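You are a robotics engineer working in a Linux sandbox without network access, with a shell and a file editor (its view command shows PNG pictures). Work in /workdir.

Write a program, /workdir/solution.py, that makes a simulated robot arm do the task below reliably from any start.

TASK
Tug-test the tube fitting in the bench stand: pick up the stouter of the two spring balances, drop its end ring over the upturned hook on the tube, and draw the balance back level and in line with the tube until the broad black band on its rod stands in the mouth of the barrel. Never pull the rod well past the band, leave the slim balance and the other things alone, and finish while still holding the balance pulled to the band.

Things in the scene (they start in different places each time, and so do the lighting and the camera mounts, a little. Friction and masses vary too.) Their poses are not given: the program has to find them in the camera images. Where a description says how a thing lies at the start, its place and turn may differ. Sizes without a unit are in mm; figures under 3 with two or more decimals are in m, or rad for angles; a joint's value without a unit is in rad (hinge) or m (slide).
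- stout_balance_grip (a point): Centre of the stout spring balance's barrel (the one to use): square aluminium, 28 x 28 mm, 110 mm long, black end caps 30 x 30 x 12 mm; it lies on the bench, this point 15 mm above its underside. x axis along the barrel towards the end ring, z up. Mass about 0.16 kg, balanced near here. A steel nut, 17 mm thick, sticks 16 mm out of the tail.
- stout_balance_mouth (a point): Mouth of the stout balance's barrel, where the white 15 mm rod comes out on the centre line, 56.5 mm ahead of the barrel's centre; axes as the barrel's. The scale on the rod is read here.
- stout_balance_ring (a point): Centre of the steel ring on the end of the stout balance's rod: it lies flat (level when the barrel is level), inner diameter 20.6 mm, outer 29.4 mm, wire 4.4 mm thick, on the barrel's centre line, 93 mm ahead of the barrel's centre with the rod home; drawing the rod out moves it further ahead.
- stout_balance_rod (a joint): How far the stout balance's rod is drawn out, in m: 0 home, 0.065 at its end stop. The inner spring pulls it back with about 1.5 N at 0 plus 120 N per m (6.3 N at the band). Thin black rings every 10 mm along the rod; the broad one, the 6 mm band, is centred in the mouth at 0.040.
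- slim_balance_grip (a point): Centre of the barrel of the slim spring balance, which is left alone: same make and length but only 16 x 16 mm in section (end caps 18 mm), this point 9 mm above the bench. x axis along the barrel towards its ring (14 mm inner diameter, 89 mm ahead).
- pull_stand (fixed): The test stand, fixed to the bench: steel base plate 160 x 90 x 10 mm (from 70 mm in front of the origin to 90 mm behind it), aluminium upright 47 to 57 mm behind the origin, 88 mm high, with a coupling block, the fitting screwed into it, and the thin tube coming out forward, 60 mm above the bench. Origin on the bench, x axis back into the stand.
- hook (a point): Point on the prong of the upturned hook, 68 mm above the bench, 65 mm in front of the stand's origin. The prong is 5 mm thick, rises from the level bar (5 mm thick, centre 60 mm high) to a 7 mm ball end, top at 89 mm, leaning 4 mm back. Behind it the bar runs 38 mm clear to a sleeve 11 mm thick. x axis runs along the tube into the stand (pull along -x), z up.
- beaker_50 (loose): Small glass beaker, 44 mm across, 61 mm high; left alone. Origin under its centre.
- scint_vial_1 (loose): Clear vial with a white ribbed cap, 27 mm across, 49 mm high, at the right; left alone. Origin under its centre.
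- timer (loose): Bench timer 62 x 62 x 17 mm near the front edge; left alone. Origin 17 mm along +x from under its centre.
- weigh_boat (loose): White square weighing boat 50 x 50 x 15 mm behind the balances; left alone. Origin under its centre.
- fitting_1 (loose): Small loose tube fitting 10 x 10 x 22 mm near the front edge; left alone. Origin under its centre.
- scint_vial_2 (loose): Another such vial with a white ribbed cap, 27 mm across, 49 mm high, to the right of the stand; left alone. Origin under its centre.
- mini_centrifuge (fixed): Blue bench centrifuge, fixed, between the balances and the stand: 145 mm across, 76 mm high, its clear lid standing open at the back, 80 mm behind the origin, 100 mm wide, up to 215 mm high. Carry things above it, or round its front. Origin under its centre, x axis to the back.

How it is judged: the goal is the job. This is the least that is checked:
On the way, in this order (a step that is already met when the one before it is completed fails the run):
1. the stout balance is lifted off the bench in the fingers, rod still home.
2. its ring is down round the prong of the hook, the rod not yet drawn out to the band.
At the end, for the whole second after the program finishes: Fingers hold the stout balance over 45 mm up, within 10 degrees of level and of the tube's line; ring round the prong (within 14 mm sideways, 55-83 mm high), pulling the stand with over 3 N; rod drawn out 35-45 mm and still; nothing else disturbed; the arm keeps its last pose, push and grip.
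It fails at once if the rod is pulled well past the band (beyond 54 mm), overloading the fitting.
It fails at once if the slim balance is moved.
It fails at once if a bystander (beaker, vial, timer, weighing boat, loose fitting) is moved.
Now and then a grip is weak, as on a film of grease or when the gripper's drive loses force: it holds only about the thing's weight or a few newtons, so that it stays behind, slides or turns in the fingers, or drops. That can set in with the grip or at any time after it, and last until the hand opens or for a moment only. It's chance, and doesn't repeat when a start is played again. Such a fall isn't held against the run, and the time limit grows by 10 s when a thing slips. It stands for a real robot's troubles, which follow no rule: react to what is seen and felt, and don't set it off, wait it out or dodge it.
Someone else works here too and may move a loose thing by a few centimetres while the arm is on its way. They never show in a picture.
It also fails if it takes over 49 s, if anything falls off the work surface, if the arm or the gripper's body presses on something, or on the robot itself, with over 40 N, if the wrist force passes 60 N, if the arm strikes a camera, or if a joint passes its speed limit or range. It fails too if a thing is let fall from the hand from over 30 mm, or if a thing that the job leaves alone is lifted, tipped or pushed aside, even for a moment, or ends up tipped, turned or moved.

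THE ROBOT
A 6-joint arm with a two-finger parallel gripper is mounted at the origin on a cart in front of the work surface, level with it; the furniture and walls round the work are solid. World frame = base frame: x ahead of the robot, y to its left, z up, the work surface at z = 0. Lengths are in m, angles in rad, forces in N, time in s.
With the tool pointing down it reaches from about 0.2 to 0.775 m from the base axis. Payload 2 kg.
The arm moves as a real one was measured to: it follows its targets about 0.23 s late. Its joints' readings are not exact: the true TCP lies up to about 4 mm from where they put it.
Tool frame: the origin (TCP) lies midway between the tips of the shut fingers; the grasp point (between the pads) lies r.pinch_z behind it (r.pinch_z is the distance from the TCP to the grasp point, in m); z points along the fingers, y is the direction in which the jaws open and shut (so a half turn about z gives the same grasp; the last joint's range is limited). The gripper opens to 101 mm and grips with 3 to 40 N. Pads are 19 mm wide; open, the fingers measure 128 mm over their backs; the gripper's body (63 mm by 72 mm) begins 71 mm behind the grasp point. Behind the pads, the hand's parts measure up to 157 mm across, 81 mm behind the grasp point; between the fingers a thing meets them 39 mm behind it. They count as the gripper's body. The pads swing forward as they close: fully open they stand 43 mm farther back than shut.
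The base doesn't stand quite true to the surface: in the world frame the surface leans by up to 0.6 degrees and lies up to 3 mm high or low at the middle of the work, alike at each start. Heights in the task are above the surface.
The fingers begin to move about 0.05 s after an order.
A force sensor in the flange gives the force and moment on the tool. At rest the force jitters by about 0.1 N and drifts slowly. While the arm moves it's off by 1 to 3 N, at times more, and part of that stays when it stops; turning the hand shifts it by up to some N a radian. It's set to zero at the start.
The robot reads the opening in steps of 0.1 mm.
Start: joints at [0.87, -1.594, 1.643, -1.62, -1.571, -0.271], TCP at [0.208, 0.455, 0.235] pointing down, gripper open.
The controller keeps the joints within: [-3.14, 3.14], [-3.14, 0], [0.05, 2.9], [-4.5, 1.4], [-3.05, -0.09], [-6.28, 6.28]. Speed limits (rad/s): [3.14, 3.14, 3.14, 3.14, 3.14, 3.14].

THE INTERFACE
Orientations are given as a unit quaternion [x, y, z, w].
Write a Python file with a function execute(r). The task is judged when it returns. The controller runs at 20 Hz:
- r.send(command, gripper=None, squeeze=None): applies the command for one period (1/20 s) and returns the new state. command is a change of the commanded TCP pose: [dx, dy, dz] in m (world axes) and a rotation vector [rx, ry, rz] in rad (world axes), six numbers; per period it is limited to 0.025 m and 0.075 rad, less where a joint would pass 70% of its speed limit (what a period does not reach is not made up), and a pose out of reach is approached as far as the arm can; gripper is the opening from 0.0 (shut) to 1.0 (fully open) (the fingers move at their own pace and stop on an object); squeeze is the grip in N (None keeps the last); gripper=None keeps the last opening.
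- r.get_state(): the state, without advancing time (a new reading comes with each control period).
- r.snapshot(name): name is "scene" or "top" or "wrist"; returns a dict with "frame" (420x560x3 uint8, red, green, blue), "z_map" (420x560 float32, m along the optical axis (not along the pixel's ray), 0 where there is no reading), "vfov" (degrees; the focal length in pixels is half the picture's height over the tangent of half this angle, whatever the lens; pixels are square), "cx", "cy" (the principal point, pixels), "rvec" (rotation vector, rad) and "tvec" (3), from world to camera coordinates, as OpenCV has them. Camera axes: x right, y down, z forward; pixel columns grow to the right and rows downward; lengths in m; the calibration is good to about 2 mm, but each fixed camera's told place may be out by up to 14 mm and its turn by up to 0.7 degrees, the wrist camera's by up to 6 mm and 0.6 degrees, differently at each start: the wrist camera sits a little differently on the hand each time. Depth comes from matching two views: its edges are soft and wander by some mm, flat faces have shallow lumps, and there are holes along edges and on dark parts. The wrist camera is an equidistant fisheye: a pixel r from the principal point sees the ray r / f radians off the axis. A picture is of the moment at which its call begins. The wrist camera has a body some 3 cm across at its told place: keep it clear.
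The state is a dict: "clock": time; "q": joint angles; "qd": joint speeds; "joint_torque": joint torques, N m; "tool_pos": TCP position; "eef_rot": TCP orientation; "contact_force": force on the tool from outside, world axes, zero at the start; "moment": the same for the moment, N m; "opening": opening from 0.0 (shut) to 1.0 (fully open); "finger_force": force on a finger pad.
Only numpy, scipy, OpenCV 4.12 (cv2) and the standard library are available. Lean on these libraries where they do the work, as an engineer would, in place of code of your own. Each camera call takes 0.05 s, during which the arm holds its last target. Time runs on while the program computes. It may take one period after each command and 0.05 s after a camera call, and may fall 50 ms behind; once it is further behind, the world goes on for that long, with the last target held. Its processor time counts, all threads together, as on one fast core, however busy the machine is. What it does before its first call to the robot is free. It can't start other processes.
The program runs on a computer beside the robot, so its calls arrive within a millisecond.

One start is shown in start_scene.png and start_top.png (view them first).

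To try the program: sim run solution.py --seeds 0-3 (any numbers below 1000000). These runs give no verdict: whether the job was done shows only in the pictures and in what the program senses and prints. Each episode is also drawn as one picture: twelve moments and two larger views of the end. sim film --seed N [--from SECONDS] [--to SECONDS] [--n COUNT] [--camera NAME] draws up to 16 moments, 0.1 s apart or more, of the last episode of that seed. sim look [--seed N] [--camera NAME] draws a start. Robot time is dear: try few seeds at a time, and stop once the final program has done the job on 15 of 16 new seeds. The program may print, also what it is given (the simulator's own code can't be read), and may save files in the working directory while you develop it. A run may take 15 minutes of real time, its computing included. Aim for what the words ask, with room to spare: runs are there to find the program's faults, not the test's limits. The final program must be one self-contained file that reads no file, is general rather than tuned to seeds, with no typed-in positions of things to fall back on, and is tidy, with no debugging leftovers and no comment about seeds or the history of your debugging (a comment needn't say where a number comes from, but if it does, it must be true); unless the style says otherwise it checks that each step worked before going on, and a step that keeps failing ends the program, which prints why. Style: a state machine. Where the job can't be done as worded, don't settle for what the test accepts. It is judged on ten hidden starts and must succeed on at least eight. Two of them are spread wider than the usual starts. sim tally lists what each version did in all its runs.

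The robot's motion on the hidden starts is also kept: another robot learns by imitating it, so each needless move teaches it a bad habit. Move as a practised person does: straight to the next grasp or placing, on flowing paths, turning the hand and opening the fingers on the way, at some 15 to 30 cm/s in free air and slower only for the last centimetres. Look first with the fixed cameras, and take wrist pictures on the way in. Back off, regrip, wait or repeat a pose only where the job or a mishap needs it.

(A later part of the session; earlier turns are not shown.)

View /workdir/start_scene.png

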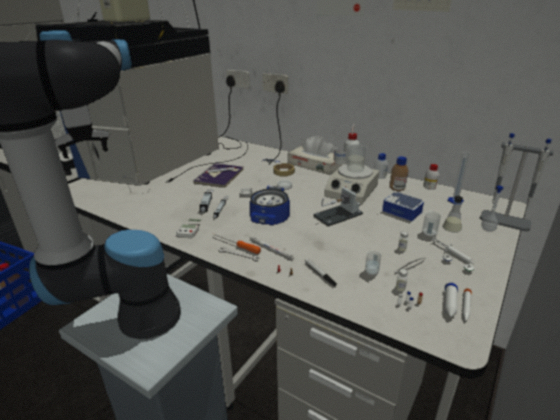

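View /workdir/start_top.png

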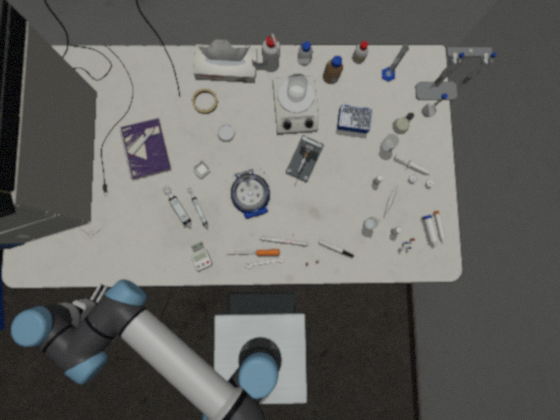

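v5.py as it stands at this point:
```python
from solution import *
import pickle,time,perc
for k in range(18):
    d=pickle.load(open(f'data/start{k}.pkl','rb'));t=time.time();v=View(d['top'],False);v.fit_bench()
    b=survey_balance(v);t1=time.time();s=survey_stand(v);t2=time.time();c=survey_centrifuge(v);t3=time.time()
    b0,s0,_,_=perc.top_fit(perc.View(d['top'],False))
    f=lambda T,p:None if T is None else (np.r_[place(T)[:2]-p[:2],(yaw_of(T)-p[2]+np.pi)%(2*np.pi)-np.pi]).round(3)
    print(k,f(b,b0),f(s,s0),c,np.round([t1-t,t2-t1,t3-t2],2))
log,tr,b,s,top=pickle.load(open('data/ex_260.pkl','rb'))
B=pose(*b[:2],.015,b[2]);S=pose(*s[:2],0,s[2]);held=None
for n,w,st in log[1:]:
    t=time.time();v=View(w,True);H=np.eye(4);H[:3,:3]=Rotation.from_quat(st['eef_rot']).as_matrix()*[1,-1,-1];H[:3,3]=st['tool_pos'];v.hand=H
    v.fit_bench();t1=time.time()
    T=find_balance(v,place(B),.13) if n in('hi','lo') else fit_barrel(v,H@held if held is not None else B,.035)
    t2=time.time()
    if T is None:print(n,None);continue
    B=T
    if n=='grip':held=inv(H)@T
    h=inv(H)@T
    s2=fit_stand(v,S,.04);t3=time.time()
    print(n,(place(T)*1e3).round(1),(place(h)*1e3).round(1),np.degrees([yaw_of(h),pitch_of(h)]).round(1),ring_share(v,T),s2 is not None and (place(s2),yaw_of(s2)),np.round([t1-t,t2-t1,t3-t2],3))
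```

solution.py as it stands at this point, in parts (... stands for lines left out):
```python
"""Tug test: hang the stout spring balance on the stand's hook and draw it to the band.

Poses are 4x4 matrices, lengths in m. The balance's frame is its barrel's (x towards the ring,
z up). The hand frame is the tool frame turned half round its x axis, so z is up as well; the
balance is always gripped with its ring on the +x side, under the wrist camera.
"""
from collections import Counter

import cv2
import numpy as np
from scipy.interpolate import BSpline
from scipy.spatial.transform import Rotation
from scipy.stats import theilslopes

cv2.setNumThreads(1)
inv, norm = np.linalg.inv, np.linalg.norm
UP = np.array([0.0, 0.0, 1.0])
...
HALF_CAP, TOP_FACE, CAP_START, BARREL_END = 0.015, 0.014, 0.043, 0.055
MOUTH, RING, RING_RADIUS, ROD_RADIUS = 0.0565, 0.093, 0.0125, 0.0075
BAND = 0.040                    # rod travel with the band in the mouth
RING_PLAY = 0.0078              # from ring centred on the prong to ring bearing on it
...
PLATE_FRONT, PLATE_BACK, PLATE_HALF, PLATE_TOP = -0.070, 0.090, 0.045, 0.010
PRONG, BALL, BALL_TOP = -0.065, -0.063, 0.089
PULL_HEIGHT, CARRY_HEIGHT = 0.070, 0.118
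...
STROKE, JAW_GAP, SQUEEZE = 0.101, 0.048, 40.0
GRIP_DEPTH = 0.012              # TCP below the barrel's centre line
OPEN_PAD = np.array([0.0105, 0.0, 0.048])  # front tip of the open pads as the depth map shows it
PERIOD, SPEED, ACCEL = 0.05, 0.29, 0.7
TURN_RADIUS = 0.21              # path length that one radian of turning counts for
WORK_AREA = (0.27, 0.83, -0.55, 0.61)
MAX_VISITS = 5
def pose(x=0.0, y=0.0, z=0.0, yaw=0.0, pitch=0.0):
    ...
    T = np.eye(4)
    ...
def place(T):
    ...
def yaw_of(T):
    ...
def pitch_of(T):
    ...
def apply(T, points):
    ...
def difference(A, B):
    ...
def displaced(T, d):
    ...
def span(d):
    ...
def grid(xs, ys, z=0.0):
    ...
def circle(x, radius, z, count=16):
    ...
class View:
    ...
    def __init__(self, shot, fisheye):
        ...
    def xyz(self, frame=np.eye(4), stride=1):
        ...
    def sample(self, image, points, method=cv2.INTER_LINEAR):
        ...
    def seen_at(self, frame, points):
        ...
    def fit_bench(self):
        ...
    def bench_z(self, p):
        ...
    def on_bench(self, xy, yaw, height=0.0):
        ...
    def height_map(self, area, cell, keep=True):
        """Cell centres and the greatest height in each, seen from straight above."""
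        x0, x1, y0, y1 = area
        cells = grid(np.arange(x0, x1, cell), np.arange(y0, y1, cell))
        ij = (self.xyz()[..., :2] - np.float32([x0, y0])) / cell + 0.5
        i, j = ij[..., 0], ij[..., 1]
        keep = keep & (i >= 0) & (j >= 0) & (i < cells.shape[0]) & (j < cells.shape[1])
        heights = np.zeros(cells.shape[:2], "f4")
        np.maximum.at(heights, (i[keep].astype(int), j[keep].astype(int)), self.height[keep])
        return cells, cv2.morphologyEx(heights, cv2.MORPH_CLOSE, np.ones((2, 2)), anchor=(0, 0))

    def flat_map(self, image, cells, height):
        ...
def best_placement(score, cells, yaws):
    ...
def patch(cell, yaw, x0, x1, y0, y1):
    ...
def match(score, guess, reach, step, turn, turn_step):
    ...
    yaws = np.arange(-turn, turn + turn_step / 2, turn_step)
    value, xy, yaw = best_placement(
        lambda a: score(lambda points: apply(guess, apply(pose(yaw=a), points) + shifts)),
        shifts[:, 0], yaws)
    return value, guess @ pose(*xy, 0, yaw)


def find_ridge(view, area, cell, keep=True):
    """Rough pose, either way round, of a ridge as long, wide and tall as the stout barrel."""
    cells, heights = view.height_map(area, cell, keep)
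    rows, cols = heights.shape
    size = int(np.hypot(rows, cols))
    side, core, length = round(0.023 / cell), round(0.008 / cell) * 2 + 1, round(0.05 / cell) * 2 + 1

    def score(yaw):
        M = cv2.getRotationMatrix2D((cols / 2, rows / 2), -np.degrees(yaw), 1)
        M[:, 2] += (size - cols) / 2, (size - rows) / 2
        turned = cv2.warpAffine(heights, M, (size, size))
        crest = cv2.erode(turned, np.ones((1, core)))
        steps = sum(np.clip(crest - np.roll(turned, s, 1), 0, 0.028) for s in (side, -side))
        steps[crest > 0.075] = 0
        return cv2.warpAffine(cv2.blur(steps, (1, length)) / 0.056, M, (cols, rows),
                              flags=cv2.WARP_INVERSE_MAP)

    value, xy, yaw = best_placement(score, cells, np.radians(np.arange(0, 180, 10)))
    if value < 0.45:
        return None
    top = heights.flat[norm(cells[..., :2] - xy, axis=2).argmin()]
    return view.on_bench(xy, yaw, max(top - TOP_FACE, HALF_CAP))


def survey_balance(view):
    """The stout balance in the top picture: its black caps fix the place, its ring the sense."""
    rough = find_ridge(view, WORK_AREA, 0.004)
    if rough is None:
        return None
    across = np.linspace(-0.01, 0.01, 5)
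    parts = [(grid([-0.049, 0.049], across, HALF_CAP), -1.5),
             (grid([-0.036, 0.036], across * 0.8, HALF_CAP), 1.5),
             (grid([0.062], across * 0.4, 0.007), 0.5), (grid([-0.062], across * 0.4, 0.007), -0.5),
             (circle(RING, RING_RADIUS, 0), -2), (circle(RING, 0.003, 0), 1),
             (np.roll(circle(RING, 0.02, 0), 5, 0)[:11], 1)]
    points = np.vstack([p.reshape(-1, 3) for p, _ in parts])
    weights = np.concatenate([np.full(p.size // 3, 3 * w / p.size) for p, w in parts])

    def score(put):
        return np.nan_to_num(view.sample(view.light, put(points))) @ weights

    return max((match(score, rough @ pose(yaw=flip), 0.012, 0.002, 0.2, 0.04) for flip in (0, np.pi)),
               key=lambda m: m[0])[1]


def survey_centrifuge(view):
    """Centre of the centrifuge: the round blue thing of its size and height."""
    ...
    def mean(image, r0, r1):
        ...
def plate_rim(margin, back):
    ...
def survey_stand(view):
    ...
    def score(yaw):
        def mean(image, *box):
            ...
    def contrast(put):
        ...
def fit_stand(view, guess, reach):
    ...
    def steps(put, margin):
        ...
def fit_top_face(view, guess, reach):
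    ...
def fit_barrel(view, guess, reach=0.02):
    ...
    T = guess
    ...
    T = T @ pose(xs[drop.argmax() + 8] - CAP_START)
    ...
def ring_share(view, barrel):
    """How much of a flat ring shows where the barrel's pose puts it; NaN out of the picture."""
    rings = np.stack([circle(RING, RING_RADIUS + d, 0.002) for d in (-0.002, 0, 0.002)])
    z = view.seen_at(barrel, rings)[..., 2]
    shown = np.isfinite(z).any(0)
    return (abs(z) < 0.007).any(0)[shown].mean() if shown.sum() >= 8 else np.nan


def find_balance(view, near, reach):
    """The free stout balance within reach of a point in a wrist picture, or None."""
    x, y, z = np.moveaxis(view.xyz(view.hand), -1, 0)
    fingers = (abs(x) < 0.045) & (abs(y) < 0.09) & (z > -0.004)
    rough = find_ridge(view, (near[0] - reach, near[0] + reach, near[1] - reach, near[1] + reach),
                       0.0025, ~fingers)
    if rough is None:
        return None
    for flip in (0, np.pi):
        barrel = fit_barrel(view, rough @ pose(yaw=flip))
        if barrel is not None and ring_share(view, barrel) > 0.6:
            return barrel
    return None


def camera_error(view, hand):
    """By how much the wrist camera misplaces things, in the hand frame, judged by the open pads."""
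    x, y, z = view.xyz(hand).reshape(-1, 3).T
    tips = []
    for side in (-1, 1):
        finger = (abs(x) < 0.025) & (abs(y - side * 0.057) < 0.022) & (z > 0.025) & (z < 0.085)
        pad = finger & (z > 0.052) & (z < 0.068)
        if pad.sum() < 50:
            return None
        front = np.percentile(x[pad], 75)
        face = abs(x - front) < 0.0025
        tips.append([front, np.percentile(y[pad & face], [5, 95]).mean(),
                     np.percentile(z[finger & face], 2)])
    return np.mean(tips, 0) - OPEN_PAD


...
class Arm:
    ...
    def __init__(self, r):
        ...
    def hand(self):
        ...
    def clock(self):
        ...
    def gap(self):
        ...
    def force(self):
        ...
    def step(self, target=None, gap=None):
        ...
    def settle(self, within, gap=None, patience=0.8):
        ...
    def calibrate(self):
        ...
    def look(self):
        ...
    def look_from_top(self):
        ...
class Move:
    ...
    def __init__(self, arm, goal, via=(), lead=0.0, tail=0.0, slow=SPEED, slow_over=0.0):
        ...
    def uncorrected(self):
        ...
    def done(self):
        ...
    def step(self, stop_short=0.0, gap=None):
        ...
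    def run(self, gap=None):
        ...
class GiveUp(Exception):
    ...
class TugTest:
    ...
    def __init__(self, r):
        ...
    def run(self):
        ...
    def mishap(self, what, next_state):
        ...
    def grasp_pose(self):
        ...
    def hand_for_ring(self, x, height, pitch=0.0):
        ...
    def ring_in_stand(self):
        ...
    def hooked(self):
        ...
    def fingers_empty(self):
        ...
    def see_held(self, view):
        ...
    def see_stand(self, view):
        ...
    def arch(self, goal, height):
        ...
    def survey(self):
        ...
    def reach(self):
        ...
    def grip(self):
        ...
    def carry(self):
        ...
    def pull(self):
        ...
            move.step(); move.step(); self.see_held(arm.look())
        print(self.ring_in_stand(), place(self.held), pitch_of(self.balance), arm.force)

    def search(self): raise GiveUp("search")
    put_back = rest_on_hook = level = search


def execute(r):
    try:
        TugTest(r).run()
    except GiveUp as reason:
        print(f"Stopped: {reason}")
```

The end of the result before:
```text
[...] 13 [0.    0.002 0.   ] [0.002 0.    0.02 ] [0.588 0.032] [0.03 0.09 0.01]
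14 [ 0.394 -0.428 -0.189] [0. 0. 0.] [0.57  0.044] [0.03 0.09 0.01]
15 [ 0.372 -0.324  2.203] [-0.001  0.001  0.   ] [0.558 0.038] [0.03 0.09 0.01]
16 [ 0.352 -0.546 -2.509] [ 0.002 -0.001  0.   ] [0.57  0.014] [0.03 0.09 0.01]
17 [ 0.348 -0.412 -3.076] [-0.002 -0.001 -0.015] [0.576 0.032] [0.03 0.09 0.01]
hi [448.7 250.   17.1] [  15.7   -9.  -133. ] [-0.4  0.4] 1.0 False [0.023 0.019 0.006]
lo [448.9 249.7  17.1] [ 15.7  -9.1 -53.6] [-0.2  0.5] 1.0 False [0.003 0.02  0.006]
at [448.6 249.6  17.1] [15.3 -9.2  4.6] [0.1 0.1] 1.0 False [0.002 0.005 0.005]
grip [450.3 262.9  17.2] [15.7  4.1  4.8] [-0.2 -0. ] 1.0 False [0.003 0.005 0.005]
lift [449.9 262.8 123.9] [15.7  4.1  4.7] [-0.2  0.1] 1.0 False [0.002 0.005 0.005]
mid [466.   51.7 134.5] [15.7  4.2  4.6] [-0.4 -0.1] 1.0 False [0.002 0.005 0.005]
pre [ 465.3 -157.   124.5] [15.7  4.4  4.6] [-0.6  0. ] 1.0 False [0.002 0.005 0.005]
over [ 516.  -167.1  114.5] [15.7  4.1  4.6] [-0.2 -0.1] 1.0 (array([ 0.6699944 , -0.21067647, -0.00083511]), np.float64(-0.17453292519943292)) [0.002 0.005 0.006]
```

```bash
cd /workdir; python3 - <<'E'
s=open('solution.py').read()
s=s.replace("np.ones((2, 2)), anchor=(0, 0))","np.ones((3, 3)))")
s=s.replace("""        steps = sum(np.clip(crest - np.roll(turned, s, 1), 0, 0.028) for s in (side, -side))
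""","""        beside = np.maximum(np.roll(turned, side, 1), np.roll(turned, -side, 1))
        steps = np.clip(crest - beside, 0, 0.028)
""").replace("/ 0.056, M","/ 0.028, M").replace("    if value < 0.45:\n","    print(round(value,2),end=' ')\n    if value < 0.3:\n")
open('solution.py','w').write(s)
E
python3 v5.py | head -20
cat > v6.py <<'E'
from solution import *
import pickle
for k in range(18):
    d=pickle.load(open(f'data/start{k}.pkl','rb'));v=View(d['top'],False);v.fit_bench()
    b=survey_balance(v);q=v.xyz(b);find_ridge(v,WORK_AREA,.004,~((abs(q[...,0])<.12)&(abs(q[...,1])<.03)));print()
E
python3 v6.py
```

```text
0.63 0 [-0. -0.  0.] [0.001 0.001 0.02 ] [0.588 0.032] [0.04 0.09 0.01]
0.93 1 [ 0.404 -0.522  2.563] [ 0.    -0.001  0.   ] [0.576 0.02 ] [0.03 0.09 0.01]
0.71 2 [-0.    -0.001  0.   ] [-0.001 -0.001 -0.02 ] [0.582 0.026] [0.03 0.09 0.01]
1.0 3 [ 0.37  -0.404 -1.691] [0.    0.001 0.   ] [0.564 0.05 ] [0.04 0.09 0.01]
0.98 4 [ 0.378 -0.268  0.16 ] [ 0. -0.  0.] [0.582 0.026] [0.03 0.09 0.01]
1.0 5 [ 0.32  -0.44  -1.691] [-0.002 -0.001 -0.025] [0.57  0.032] [0.03 0.09 0.01]
1.0 6 [ 0.302 -0.468 -1.556] [ 0.    -0.001 -0.02 ] [0.57  0.026] [0.03 0.09 0.01]
0.98 7 [ 0.308 -0.34  -3.033] [-0.001  0.     0.   ] [0.576 0.02 ] [0.03 0.09 0.01]
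0.62 8 [-0.001  0.     0.015] [-0.001  0.     0.   ] [0.594 0.032] [0.03 0.09 0.01]
0.68 9 [-0.002 -0.002  0.   ] [-0.     0.001  0.   ] [0.582 0.032] [0.03 0.1  0.01]
0.68 10 [-0.    -0.001  0.   ] [ 0.001 -0.001  0.   ] [0.576 0.038] [0.03 0.09 0.01]
1.0 11 [ 0.204 -0.378  0.793] [0.002 0.001 0.04 ] [0.558 0.026] [0.03 0.1  0.01]
0.69 12 [0. 0. 0.] [-0.001  0.001  0.   ] [0.576 0.038] [0.03 0.09 0.01]
0.74 13 [0.001 0.    0.   ] [0.002 0.002 0.02 ] [0.588 0.038] [0.03 0.09 0.01]
0.97 14 [ 0.396 -0.426 -0.189] [0. 0. 0.] [0.576 0.044] [0.03 0.09 0.01]
1.0 15 [ 0.37  -0.324  2.203] [-0.001  0.001  0.   ] [0.558 0.038] [0.03 0.09 0.01]
1.0 16 [ 0.352 -0.546 -2.469] [ 0.002 -0.001  0.   ] [0.57  0.014] [0.03 0.09 0.01]
0.69 17 [-0.001 -0.003  0.04 ] [-0.002  0.    -0.02 ] [0.576 0.038] [0.03 0.09 0.01]
0.91 hi [448.5 250.   17.1] [  15.5   -9.1 -133. ] [-0.4  0.3] 1.0 False [0.023 0.019 0.005]
0.76 lo [448.7 249.7  17.2] [ 15.5  -9.1 -53.5] [-0.2  0.3] 1.0 False [0.003 0.02  0.006]
0.63 0.53 
0.93 0.57 
0.71 0.44 
1.0 0.84 
0.98 0.61 
1.0 0.73 
1.0 0.61 
0.98 0.67 
0.62 0.37 
0.68 0.49 
0.68 0.49 
1.0 0.98 
0.69 0.62 
0.74 0.52 
0.97 0.67 
1.0 0.99 
1.0 0.72 
0.69 0.51
```

```bash
cd /workdir; python3 - <<'E'
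s=open('solution.py').read()
s=s.replace("cv2.warpAffine(heights, M, (size, size))","cv2.warpAffine(heights, M, (size, size), borderMode=cv2.BORDER_REPLICATE)")
s=s.replace("""(cols, rows),
                              flags=cv2.WARP_INVERSE_MAP)""","""(cols, rows),
                              flags=cv2.WARP_INVERSE_MAP) * reachable""")
s=s.replace("    size = int(np.hypot(rows, cols))\n","    size = int(np.hypot(rows, cols))\n    reachable = norm(cells, axis=2) < 0.8\n")
s=s.replace("    print(round(value,2),end=' ')","    print(round(value,2),xy,end=' ')")
open('solution.py','w').write(s)
E
python3 v6.py
```

```text
0.69 [ 0.478 -0.55 ] 0.63 [0.522 0.414] 
0.57 [0.414 0.386] 0.53 [ 0.462 -0.55 ] 
0.71 [0.434 0.406] 0.69 [ 0.494 -0.55 ] 
0.73 [0.442 0.262] 0.46 [ 0.65  -0.198] 
0.64 [ 0.494 -0.55 ] 0.61 [0.442 0.15 ] 
0.7 [0.49  0.282] 0.54 [ 0.75  -0.178] 
0.61 [0.518 0.302] 0.53 [0.27 0.43] 
0.67 [0.518 0.174] 0.56 [0.638 0.054] 
0.62 [0.582 0.354] 0.6 [ 0.498 -0.55 ] 
0.68 [0.566 0.29 ] 0.49 [ 0.706 -0.23 ] 
0.68 [ 0.458 -0.55 ] 0.68 [0.546 0.31 ] 
0.67 [0.602 0.218] 0.5 [ 0.454 -0.546] 
0.69 [0.482 0.254] 0.62 [ 0.662 -0.274] 
0.74 [0.494 0.358] 0.52 [ 0.766 -0.23 ] 
0.67 [0.43 0.31] 0.52 [0.27  0.446] 
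0.64 [0.438 0.17 ] 0.49 [ 0.698 -0.19 ] 
0.72 [0.454 0.374] 0.49 [ 0.646 -0.194] 
0.69 [0.47  0.294] 0.51 [ 0.462 -0.358]
```

```bash
cd /workdir; python3 - <<'E'
s=open('solution.py').read()
a=s.index("def find_ridge");b=s.index("    across = np.linspace(-0.01")
s=s[:a]+'''def survey_balance(view):
    """The stout balance in the top picture: found by its height, turned by its caps and ring."""
    cell = 0.004
    cells, heights = view.height_map(WORK_AREA, cell)
    heights = np.minimum(heights, 0.06)
    off_top = abs(heights - 0.028)

    def shape(yaw):
        beside = patch(cell, yaw, -0.06, 0.06, 0.022, 0.032) + patch(cell, yaw, -0.06, 0.06, -0.032, -0.022)
        return (-cv2.filter2D(off_top, -1, patch(cell, yaw, -0.055, 0.055, -0.012, 0.012))
                - 0.35 * cv2.filter2D(heights, -1, beside))

    value, xy, yaw = best_placement(shape, cells, np.radians(np.arange(0, 180, 10)))
    print(round(value*1e3,1),xy,end=' ')
    if value < -0.013:
        return None
    rough = view.on_bench(xy, yaw, HALF_CAP)
'''+s[b:]
a=s.index("def find_balance");b=s.index("def camera_error")
s=s[:a]+'''def ridges(view, near, reach):
    """Rough poses, best first, of ridges like the stout barrel round a point in a wrist picture."""
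    cell = 0.0025
    x, y, z = np.moveaxis(view.xyz(view.hand), -1, 0)
    fingers = (abs(x) < 0.045) & (abs(y) < 0.09) & (z > -0.004)
    area = (near[0] - reach, near[0] + reach, near[1] - reach, near[1] + reach)
    cells, heights = view.height_map(area, cell, ~fingers)
    size = heights.shape[::-1]
    yaws, scores = np.arange(0, 180, 10), []
    for yaw in yaws:
        M = cv2.getRotationMatrix2D((size[0] / 2, size[1] / 2), -float(yaw), 1)
        turned = cv2.warpAffine(heights, M, size)
        crest = cv2.erode(turned, np.ones((1, 7)))
        beside = np.maximum(np.roll(turned, 9, 1), np.roll(turned, -9, 1))
        rise = cv2.blur(np.clip((crest - beside) / 0.028, 0, 1), (1, 41))
        scores.append(cv2.warpAffine(rise, M, size, flags=cv2.WARP_INVERSE_MAP))
    scores = np.array(scores)
    while scores.max() > 0.35:
        k, i, j = np.unravel_index(scores.argmax(), scores.shape)
        yield view.on_bench(cells[i, j], np.radians(yaws[k]), max(heights[i, j] - TOP_FACE, HALF_CAP))
        scores[:, norm(cells - cells[i, j], axis=2) < 0.04] = 0


def find_balance(view, near, reach):
    """The stout balance, lying free with its ring flat, round a point in a wrist picture; or None."""
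    for rough in islice(ridges(view, near, reach), 3):
        for flip in (0, np.pi):
            barrel = fit_barrel(view, rough @ pose(yaw=flip))
            if barrel is not None and ring_share(view, barrel) > 0.6:
                return barrel
    return None


'''+s[b:]
s=s.replace("from collections import Counter\n","from collections import Counter\nfrom itertools import islice\n")
open('solution.py','w').write(s)
E
cat > v6.py <<'E'
from solution import *
import pickle,perc
for k in range(18):
    d=pickle.load(open(f'data/start{k}.pkl','rb'));v=View(d['top'],False);v.fit_bench()
    b=survey_balance(v);b0=perc.top_fit(perc.View(d['top'],False))[0]
    q=v.xyz(b);v.height[(abs(q[...,0])<.12)&(abs(q[...,1])<.03)]=0;survey_balance(v);print(np.round((yaw_of(b)-b0[2]+np.pi)%(2*np.pi)-np.pi,2))
E
python3 v6.py; sed -i '/print(round(value/d' solution.py; python3 v5.py | tail -9
cat > mk.py <<'E'
# builds dev.py = solution.py + logging (and optional fault injection)
import sys
extra=open(sys.argv[1]).read() if len(sys.argv)>1 else ''
open('dev.py','w').write(open('solution.py').read()+'''

import pickle
class Tap:
    def __init__(s,r): s.r=r; s.shots=[]; s.tr=[]; s.job=None; s.pinch_z=r.pinch_z
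    def get_state(s): return s.r.get_state()
    def fault(s,gripper,squeeze): return gripper,squeeze
    def send(s,c,gripper=None,squeeze=None):
        gripper,squeeze=s.fault(gripper,squeeze)
        st=s.r.send(c,gripper=gripper,squeeze=squeeze); s.tr.append((s.job.arm.target,st)); return st
    def snapshot(s,n):
        t=s.r.get_state()['clock']; x=s.r.snapshot(n); j=s.job
        s.shots.append((t,n,x,j.balance,j.held,j.stand)); return x
'''+extra+'''
def execute(r):
    tap=Tap(r); tap.job=job=TugTest(tap)
    try: job.run()
    except GiveUp as e: print('Stopped:',e)
    finally:
        name='/workdir/data/run_%s.pkl'%('%.4f'%tap.shots[1][2]['tvec'][1])[2:]; print(name)
        pickle.dump((tap.shots,tap.tr,job.arm.camera_to_hand,job.arm.camera_shift,job.stand_fits),open(name,'wb'))
''')
E
python3 mk.py; sim run dev.py --seeds 1,3
```

```text
-6.0 [0.522 0.41 ] -13.6 [ 0.382 -0.026] 0.0
-6.4 [0.414 0.386] -13.1 [ 0.374 -0.03 ] 0.0
-5.8 [0.438 0.41 ] -16.5 [ 0.422 -0.426] 0.0
-6.0 [0.438 0.262] -13.3 [ 0.362 -0.014] 0.04
-6.9 [0.442 0.142] -13.3 [ 0.366 -0.026] 0.0
-4.9 [0.49  0.286] -14.1 [ 0.362 -0.022] 0.0
-6.8 [0.514 0.306] -17.0 [ 0.37  -0.026] 0.04
-7.6 [0.514 0.17 ] -15.2 [ 0.37  -0.046] 0.0
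-6.2 [0.586 0.358] -16.4 [ 0.386 -0.034] 0.04
-4.8 [0.57  0.294] -15.2 [ 0.374 -0.022] 0.0
-5.6 [0.546 0.314] -15.0 [ 0.37  -0.022] 0.0
-6.7 [0.602 0.218] -14.3 [ 0.354 -0.018] 0.04
-5.4 [0.482 0.254] -14.4 [ 0.486 -0.354] 0.0
-5.2 [0.494 0.358] -16.5 [ 0.386 -0.01 ] 0.0
-6.0 [0.426 0.318] -15.0 [ 0.374 -0.01 ] 0.0
-6.7 [0.442 0.17 ] -13.5 [ 0.358 -0.01 ] 0.0
-5.3 [0.458 0.378] -14.3 [ 0.362 -0.034] 0.0
-7.2 [0.47  0.298] -11.5 [ 0.37  -0.022] 0.04
17 [-0.001 -0.001  0.04 ] [-0.002  0.    -0.02 ] [0.576 0.038] [0.1  0.1  0.01]
hi [448.5 250.   17.1] [  15.6   -9.  -133. ] [-0.4  0.3] 1.0 False [0.018 0.02  0.006]
lo [448.8 249.7  17.1] [ 15.5  -9.1 -53.6] [-0.1  0.3] 1.0 False [0.003 0.019 0.006]
at [448.7 249.6  17. ] [15.5 -9.2  4.5] [0.2 0.2] 1.0 False [0.003 0.006 0.006]
grip [450.2 263.   17.2] [15.6  4.1  4.7] [-0.3  0. ] 1.0 False [0.003 0.005 0.006]
lift [450.1 262.8 123.8] [15.8  4.1  4.6] [-0.3 -0. ] 1.0 False [0.002 0.006 0.006]
mid [466.2  51.6 134.5] [15.8  4.1  4.6] [-0.3 -0. ] 1.0 False [0.002 0.006 0.006]
pre [ 465.5 -157.1  124.5] [15.8  4.3  4.6] [-0.3  0.1] 1.0 False [0.003 0.005 0.006]
over [ 516.1 -167.1  114.5] [15.8  4.1  4.6] [-0.3  0. ] 1.0 (array([ 0.6699944 , -0.21067647, -0.00083511]), np.float64(-0.17453292519943292)) [0.003 0.006 0.006]
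seed 1: stopped at 9.69 s: the program stopped with an error, or used up its computing time (9.69 s, 0.19 s of it while the program computed)
  peaks (forces smoothed over 0.04 s; joint_speed as a share of its limit): {'wrist_N': 14.31, 'joint_speed': 0.18}
  printed:
    Traceback (most recent call last):
      File "/workdir/dev.py", line 750, in execute
        pickle.dump((tap.shots,tap.tr,job.arm.camera_to_hand,job.arm.camera_shift,job.stand_fits),open(name,'wb'))
        ~~~~~~~~~~~^^^^^^^^^^^^^^^^^^^^^^^^^^^^^^^^^^^^^^^^^^^^^^^^^^^^^^^^^^^^^^^^^^^^^^^^^^^^^^^^^^^^^^^^^^^^^^^
    OSError: [Errno 27] File too large
     0.00 s  survey
     0.00 s  reach
     3.04 s  grip
     3.49 s  carry
     7.54 s  pull
    [-0.11225482  0.00060514  0.06995836] [ 0.00016687 -0.00038771  0.01114751] -0.0018391254142932538 [ 2.96407704  0.46149366 -2.37683286]
    /workdir/data/run_4974.pkl
seed 3: stopped at 10.54 s: the program stopped with an error, or used up its computing time (10.54 s, 0.19 s of it while the program computed)
  peaks (forces smoothed over 0.04 s; joint_speed as a share of its limit): {'wrist_N': 12.3, 'joint_speed': 0.32}; upsets: ['stout_balance was moved 25 mm at 0.8 s']
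  printed:
    Traceback (most recent call last):
      File "/workdir/dev.py", line 750, in execute
        pickle.dump((tap.shots,tap.tr,job.arm.camera_to_hand,job.arm.camera_shift,job.stand_fits),open(name,'wb'))
        ~~~~~~~~~~~^^^^^^^^^^^^^^^^^^^^^^^^^^^^^^^^^^^^^^^^^^^^^^^^^^^^^^^^^^^^^^^^^^^^^^^^^^^^^^^^^^^^^^^^^^^^^^^
    OSError: [Errno 27] File too large
     0.00 s  survey
     0.00 s  reach
     3.39 s  grip
     3.74 s  carry
     8.39 s  pull
    [-0.1122433   0.00056749  0.07012322] [-4.43474074e-05 -5.16329682e-04  1.10454285e-02] -0.0010103058140362277 [ 6.4729055  -2.5139528  -2.56945168]
    /workdir/data/run_5179.pkl
seed 1 drawn, picture: /workdir/pics/film_22_1.png
seed 3 drawn, picture: /workdir/pics/film_22_3.png
2 run
```

View /workdir/pics/film_22_3.png

```bash
cd /workdir; ls -la data/run*; rm data/run*; df -h . | tail -1; wc -l solution.py; python3 - <<'E'
s=open('mk.py').read()
a=s.index("        name='/workdir/data/run_")
s=s[:a]+'''        import os
        name='/workdir/data/run_%s'%('%.4f'%tap.shots[1][2]['tvec'][1])[2:]; print(name); os.makedirs(name,exist_ok=True)
        for f in os.listdir(name): os.remove(name+'/'+f)
        for i,x in enumerate(tap.shots): pickle.dump(x,open(name+'/%03d.pkl'%i,'wb'))
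        pickle.dump((tap.tr,job.arm.camera_to_hand,job.arm.camera_shift,job.stand_fits),open(name+'/meta','wb'))
\'\'\')
'''
open('mk.py','w').write(s)
E
python3 mk.py; sim run dev.py --seeds 0,13
```

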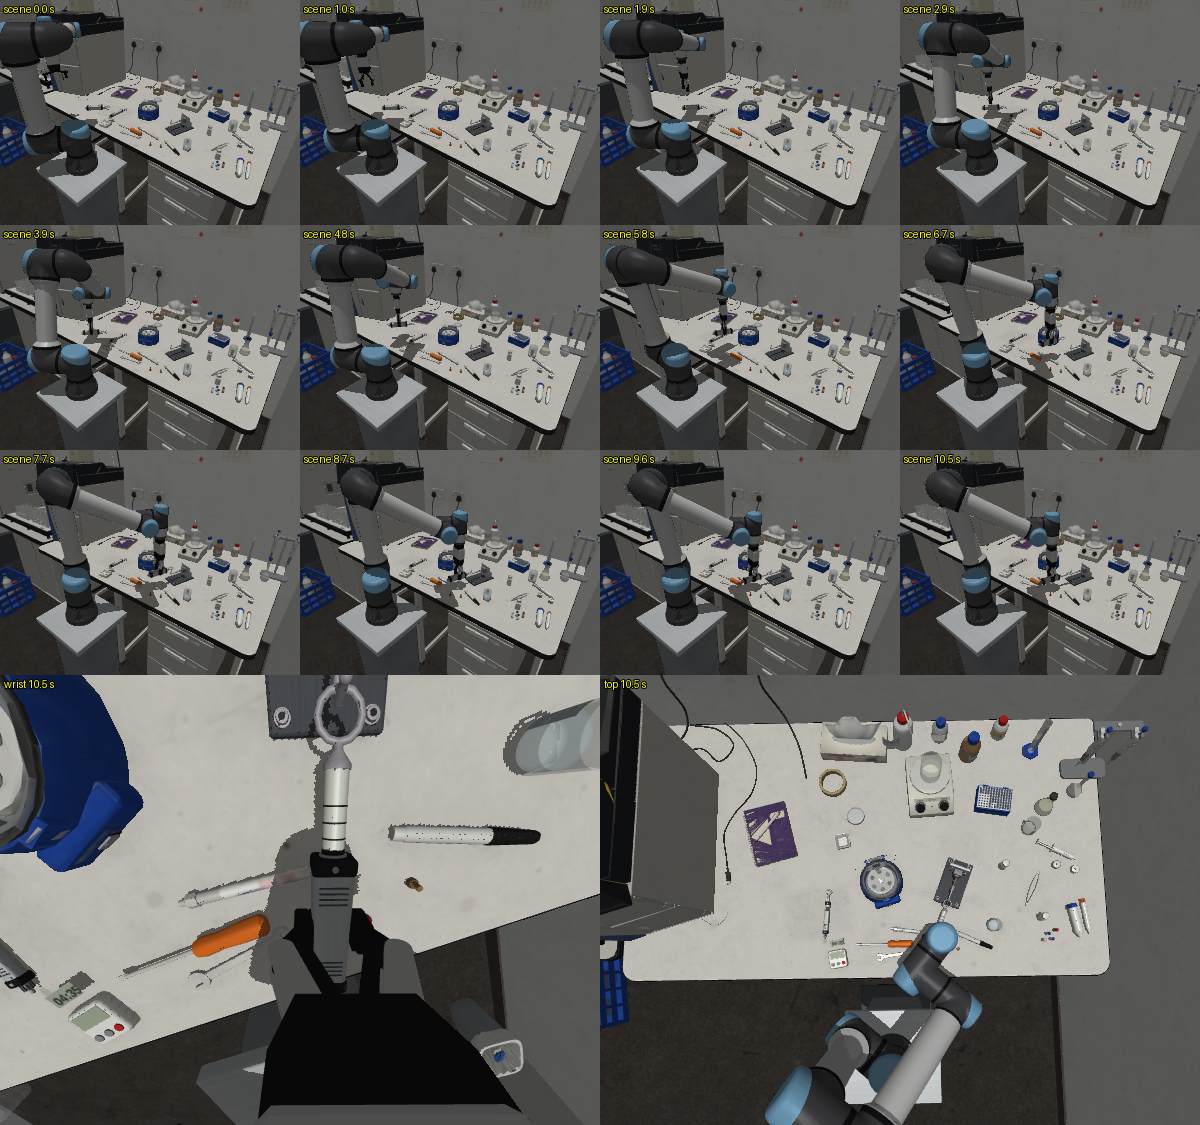

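```text
-rw-r--r-- 1 agent agent 67108864 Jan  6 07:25 data/run_4974.pkl
-rw-r--r-- 1 agent agent 67108864 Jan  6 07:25 data/run_5179.pkl
/dev/vda        252G  2.3G   79G   3% /
729 solution.py
seed 0: ran (5.05 s, 0.2 s of it while the program computed)
  peaks (forces smoothed over 0.04 s; joint_speed as a share of its limit): {'wrist_N': 11.57, 'joint_speed': 0.14}
  printed:
     0.00 s  survey
     0.00 s  reach
     2.80 s  grip
     3.20 s  carry
     3.70 s    the balance is slipping in the fingers
     3.70 s  search
    Stopped: search
    /workdir/data/run_5397
seed 13: ran (11.55 s, 0.2 s of it while the program computed)
  peaks (forces smoothed over 0.04 s; joint_speed as a share of its limit): {'wrist_N': 12.2, 'joint_speed': 0.17}; upsets: ['stout_balance was moved 32 mm at 1.1 s']
  printed:
     0.00 s  survey
     0.00 s  reach
     2.75 s  grip
     3.25 s  carry
     8.05 s  pull
    [-0.1119301   0.00074921  0.07030036] [-0.00022442 -0.00104128  0.01116326] 0.00017194858258554513 [10.49796227  1.32613649 -2.19700567]
    /workdir/data/run_5214
seed 0 drawn, picture: /workdir/pics/film_24_0.png
seed 13 drawn, picture: /workdir/pics/film_24_13.png
2 run
```

```bash
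cd /workdir; cat > ld.py <<'E'
from solution import *
import pickle,glob
def load(n):
    tr,c2h,sh,fits=pickle.load(open(f'data/run_{n}/meta','rb'));out=[]
    for f in sorted(glob.glob(f'data/run_{n}/*.pkl')):
        t,name,x,b,h,s=pickle.load(open(f,'rb'))
        if name!='wrist' or b is None: continue
        v=View(x,True);v.hand=v.camera@c2h;v.camera=v.hand@sh@inv(c2h);out.append((t,v,b,h,s))
    return out,tr,fits
def sheet(ims,n=5):
    ims=list(ims)
    while len(ims)%n: ims.append(ims[0]*0)
    return np.vstack([np.hstack(ims[i:i+n]) for i in range(0,len(ims),n)])
E
cat > v7.py <<'E'
from ld import *
o,tr,f=load('5397')
for T,st in tr[-22:]:print(round(st['clock'],2),round(T[2,3]*1e3,1),round(st['tool_pos'][2]*1e3,1),round(st['opening']*101,1),round(st['finger_force'],1),st['contact_force'].round(1),st['moment'].round(2))
for t,v,b,h,s in o[-6:]:
    T=fit_barrel(v,b,.035);print(t,(place(inv(v.hand)@T)*1e3).round(1),np.degrees(pitch_of(T)),place(T))
o,tr,f=load('5214');print(np.round(f,4))
ims=[];rod=[]
for t,v,b,h,s in o:
    if h is None: print(t,(place(b)*1e3).round(1),round(yaw_of(b),3),round(v.hand[2,3],3));continue
    T=fit_barrel(v,v.hand@h,.035);r=place(inv(s)@T@pose(RING))
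    print(round(t,2),(place(inv(v.hand)@T)*1e3).round(1),np.degrees(pitch_of(T)).round(1),(r*1e3).round(1))
    if t>6.3:
        im=v.rgb[:200,250:420,::-1].copy();im=cv2.resize(im,None,fx=2,fy=2,interpolation=cv2.INTER_CUBIC);cv2.putText(im,'%.2f'%t,(0,390),0,.6,(0,0,255),2);ims.append(im)
    if t>7.9:
        x=v.sample(v.rgb,apply(T,grid(np.arange(.13,.04,-.0002),np.arange(.01,-.01,-.0002),.0075)))[...,::-1].copy();x[int((.13-MOUTH)/.0002),:15]=(0,0,255)
        cv2.putText(x,'%.1f'%((PRONG-RING_PLAY-r[0])*1e3),(0,440),0,.6,(0,255,255),2);rod.append(x)
cv2.imwrite('a.png',sheet(ims[:15]));cv2.imwrite('b.png',np.hstack(rod[:14]))
E
python3 v7.py
```

View /workdir/a.png

View /workdir/b.png

```text
2.55 16.9 32.8 48.0 0.0 [ 2.8 -1.8 -0.3] [-0.06 -0.08 -0.03]
2.6 12.3 29.0 48.0 0.0 [ 2.7 -2.3  0.1] [-0.06 -0.09 -0.03]
2.65 8.5 25.4 48.0 0.0 [ 3.5 -1.8  0.3] [-0.06 -0.09 -0.03]
2.7 6.4 21.7 48.0 0.0 [ 2.9 -1.1 -0.5] [-0.07 -0.09 -0.01]
2.75 6.2 17.9 48.0 0.0 [ 3.2 -1.  -0.7] [-0.06 -0.09 -0.02]
2.8 6.2 14.6 48.0 0.0 [ 3.7 -1.8 -0.8] [-0.08 -0.08 -0.03]
2.85 6.2 12.0 48.0 0.0 [ 3.  -2.5  0.2] [-0.07 -0.08 -0.03]
2.9 6.2 10.1 48.0 0.0 [ 3.5 -2.2  0.2] [-0.07 -0.1  -0.03]
2.95 6.2 8.8 48.0 0.0 [ 3.4 -1.6  0.3] [-0.06 -0.1  -0.03]
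3.0 6.2 7.9 43.0 0.0 [ 3.  -2.4  0. ] [-0.06 -0.12 -0.03]
3.05 6.2 7.3 36.7 0.0 [ 3.3 -1.9  0.1] [-0.07 -0.11 -0.04]
3.1 6.2 6.9 30.2 0.2 [ 3.5 -1.1  0.3] [-0.08 -0.11 -0.03]
3.15 6.2 7.1 26.9 37.0 [ 2.2 -2.8  7.7] [-0.33  0.3  -0.02]
3.2 6.2 7.0 26.9 37.1 [ 0.3 -4.2 10.3] [-0.7   0.84 -0.03]
3.3 7.9 6.9 26.9 36.3 [ 3.  -2.2  4. ] [-0.08  0.   -0.05]
3.35 11.4 6.7 27.9 7.0 [ 3.5 -1.6  0.7] [ 0.09 -0.2  -0.04]
3.4 16.7 6.9 27.9 4.8 [ 2.9 -1.8 -0.6] [ 0.02 -0.08 -0.03]
3.45 23.6 8.1 27.9 4.5 [ 2.6 -1.5 -0.6] [ 0.05 -0.04 -0.04]
3.55 32.3 13.5 27.9 3.7 [ 3.2 -2.  -1.3] [ 0.06 -0.04 -0.02]
3.6 42.3 16.8 27.9 4.1 [ 2.2 -1.1 -2.2] [ 0.07 -0.05 -0.01]
3.65 53.1 21.2 27.9 4.2 [ 2.2 -1.1 -2. ] [ 0.1  -0.04 -0.02]
3.7 64.0 26.9 27.7 4.1 [ 2.7 -1.3 -1.1] [ 0.13 -0.04 -0.03]
2.05 [  2.2  -3.4 -76.7] 0.4894651787762915 [0.43033792 0.40974407 0.01832427]
2.25 [ -0.1  -1.4 -46.6] 0.4538927531771724 [0.43039766 0.40959062 0.01837324]
2.45 [ -0.6  -0.8 -23.6] 0.4954622323366836 [0.43029424 0.40924214 0.01817448]
3.2 [ 0.2 -0.4 11.1] 0.5222589309170559 [0.43088603 0.4091644  0.01815426]
3.45 [ 0.4 -0.6 10.2] 0.5491633650717751 [0.43079408 0.40878589 0.01830579]
3.7 [ 1.3 -0.5 -8.6] 0.451414317707571 [0.43189326 0.40609004 0.0183132 ]
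[[ 0.7165 -0.1784  0.0015 -0.5036]
 [ 0.7154 -0.1797  0.0013 -0.5236]
 [ 0.7158 -0.1794  0.0013 -0.5136]
 [ 0.7163 -0.1797  0.0013 -0.5136]
 [ 0.716  -0.1798  0.0012 -0.5136]
 [ 0.7149 -0.1802  0.0012 -0.5336]]
1.2 [493.4 355.2  15. ] 1.222 0.194
1.4 [464.7 328.2  18.8] 1.222 0.176
1.6 [464.9 328.3  18.6] 1.213 0.16
1.8 [465.5 327.5  18.2] 1.227 0.14
2.0 [465.9 327.1  18.1] 1.232 0.112
2.2 [466.1 326.7  18. ] 1.218 0.079
2.4 [466.1 326.5  17.8] 1.218 0.052
3.25 [-0.4 -1.  11.2] 1.1 [-488.4  390.5   19.4]
3.5 [-0.4 -1.1 11.1] 1.0 [-489.3  389.9   20.3]
3.75 [-0.4 -1.1 11.2] 1.0 [-487.9  387.8   39.2]
4.0 [-0.2 -1.2 11.2] 1.0 [-475.2  372.4   76.5]
4.25 [-0.2 -1.  11.2] 1.0 [-444.9  341.2  103.5]
4.5 [-0.5 -1.  11.2] 0.8 [-409.2  303.6  115.1]
4.75 [-0.2 -1.  11.2] 0.8 [-372.7  264.   118.6]
5.0 [-0.4 -1.  11.1] 0.8 [-336.1  222.2  119. ]
5.25 [-0.4 -0.9 11.1] 0.7 [-299.   179.1  118.9]
5.5 [-0.5 -0.9 11.2] 0.4 [-261.6  135.6  118.6]
5.75 [-0.4 -0.9 11.2] 0.4 [-223.1   93.5  118.6]
6.0 [-0.2 -0.9 11.2] 0.2 [-181.4   55.8  118.4]
6.25 [-0.2 -0.9 11.1] 0.1 [-138.    27.4  118.1]
6.4 [-0.2 -1.  11.2] 0.0 [-113.8   16.3  117.4]
6.55 [-0.2 -1.  11.1] -0.0 [-94.7   9.4 116. ]
6.7 [-0.2 -1.  11.2] -0.1 [-78.5  18.5 112.5]
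6.85 [-0.4 -1.  11.1] -0.0 [-68.7  12.1 109.9]
7.0 [-0.5 -1.  11.1] -0.2 [-64.7   6.5 105.5]
7.15 [-0.5 -1.  11.1] -0.1 [-63.8   2.6 103.6]
7.3 [-0.4 -1.  11.1] 0.0 [-63.6   0.6 103. ]
7.45 [-0.4 -1.  11.1] 0.0 [-6.340e+01  1.000e-01  1.002e+02]
7.6 [-0.4 -1.  11.1] 0.1 [-63.3  -0.   94.2]
7.75 [-0.5 -0.7 11.1] -0.1 [-63.2   0.2  86.4]
7.9 [-0.4 -1.2 11. ] 0.0 [-63.1   0.3  78.8]
8.05 [-0.4 -1.2 11.2] -0.0 [-63.2   0.2  73. ]
8.1 [-0.5 -1.  11.2] -0.1 [-63.2   0.4  71.9]
8.25 [-0.4 -1.  11.1] 0.0 [-63.3   0.4  70.5]
8.4 [-0.4 -1.1 11.1] 0.1 [-66.1   0.4  70.1]
8.55 [-0.5 -1.2 11.1] -0.1 [-73.    0.3  69.7]
8.7 [-0.2 -1.2 11.1] -0.1 [-79.8   0.4  69.9]
8.85 [-0.2 -1.2 11.1] -0.1 [-85.7   0.4  69.9]
9.0 [-0.2 -1.  11.1] -0.0 [-90.9   0.2  70. ]
9.15 [-0.2 -0.8 11.2] 0.0 [-95.9   0.4  70.2]
9.3 [-0.2 -0.8 11.1] 0.0 [-100.8    0.4   70.2]
9.45 [-0.2 -1.  11.2] -0.1 [-105.8    0.8   70. ]
9.6 [-0.2 -1.  11.2] 0.0 [-109.6    0.7   70.4]
9.75 [-0.2 -1.  11.1] -0.1 [-111.3    0.8   70.2]
9.9 [-0.2 -1.  11.1] -0.1 [-111.8    0.7   70.2]
10.05 [-0.3 -1.  11.1] -0.1 [-111.9    0.7   70. ]
10.2 [-0.2 -1.  11.2] 0.0 [-111.9    0.7   70.3]
```

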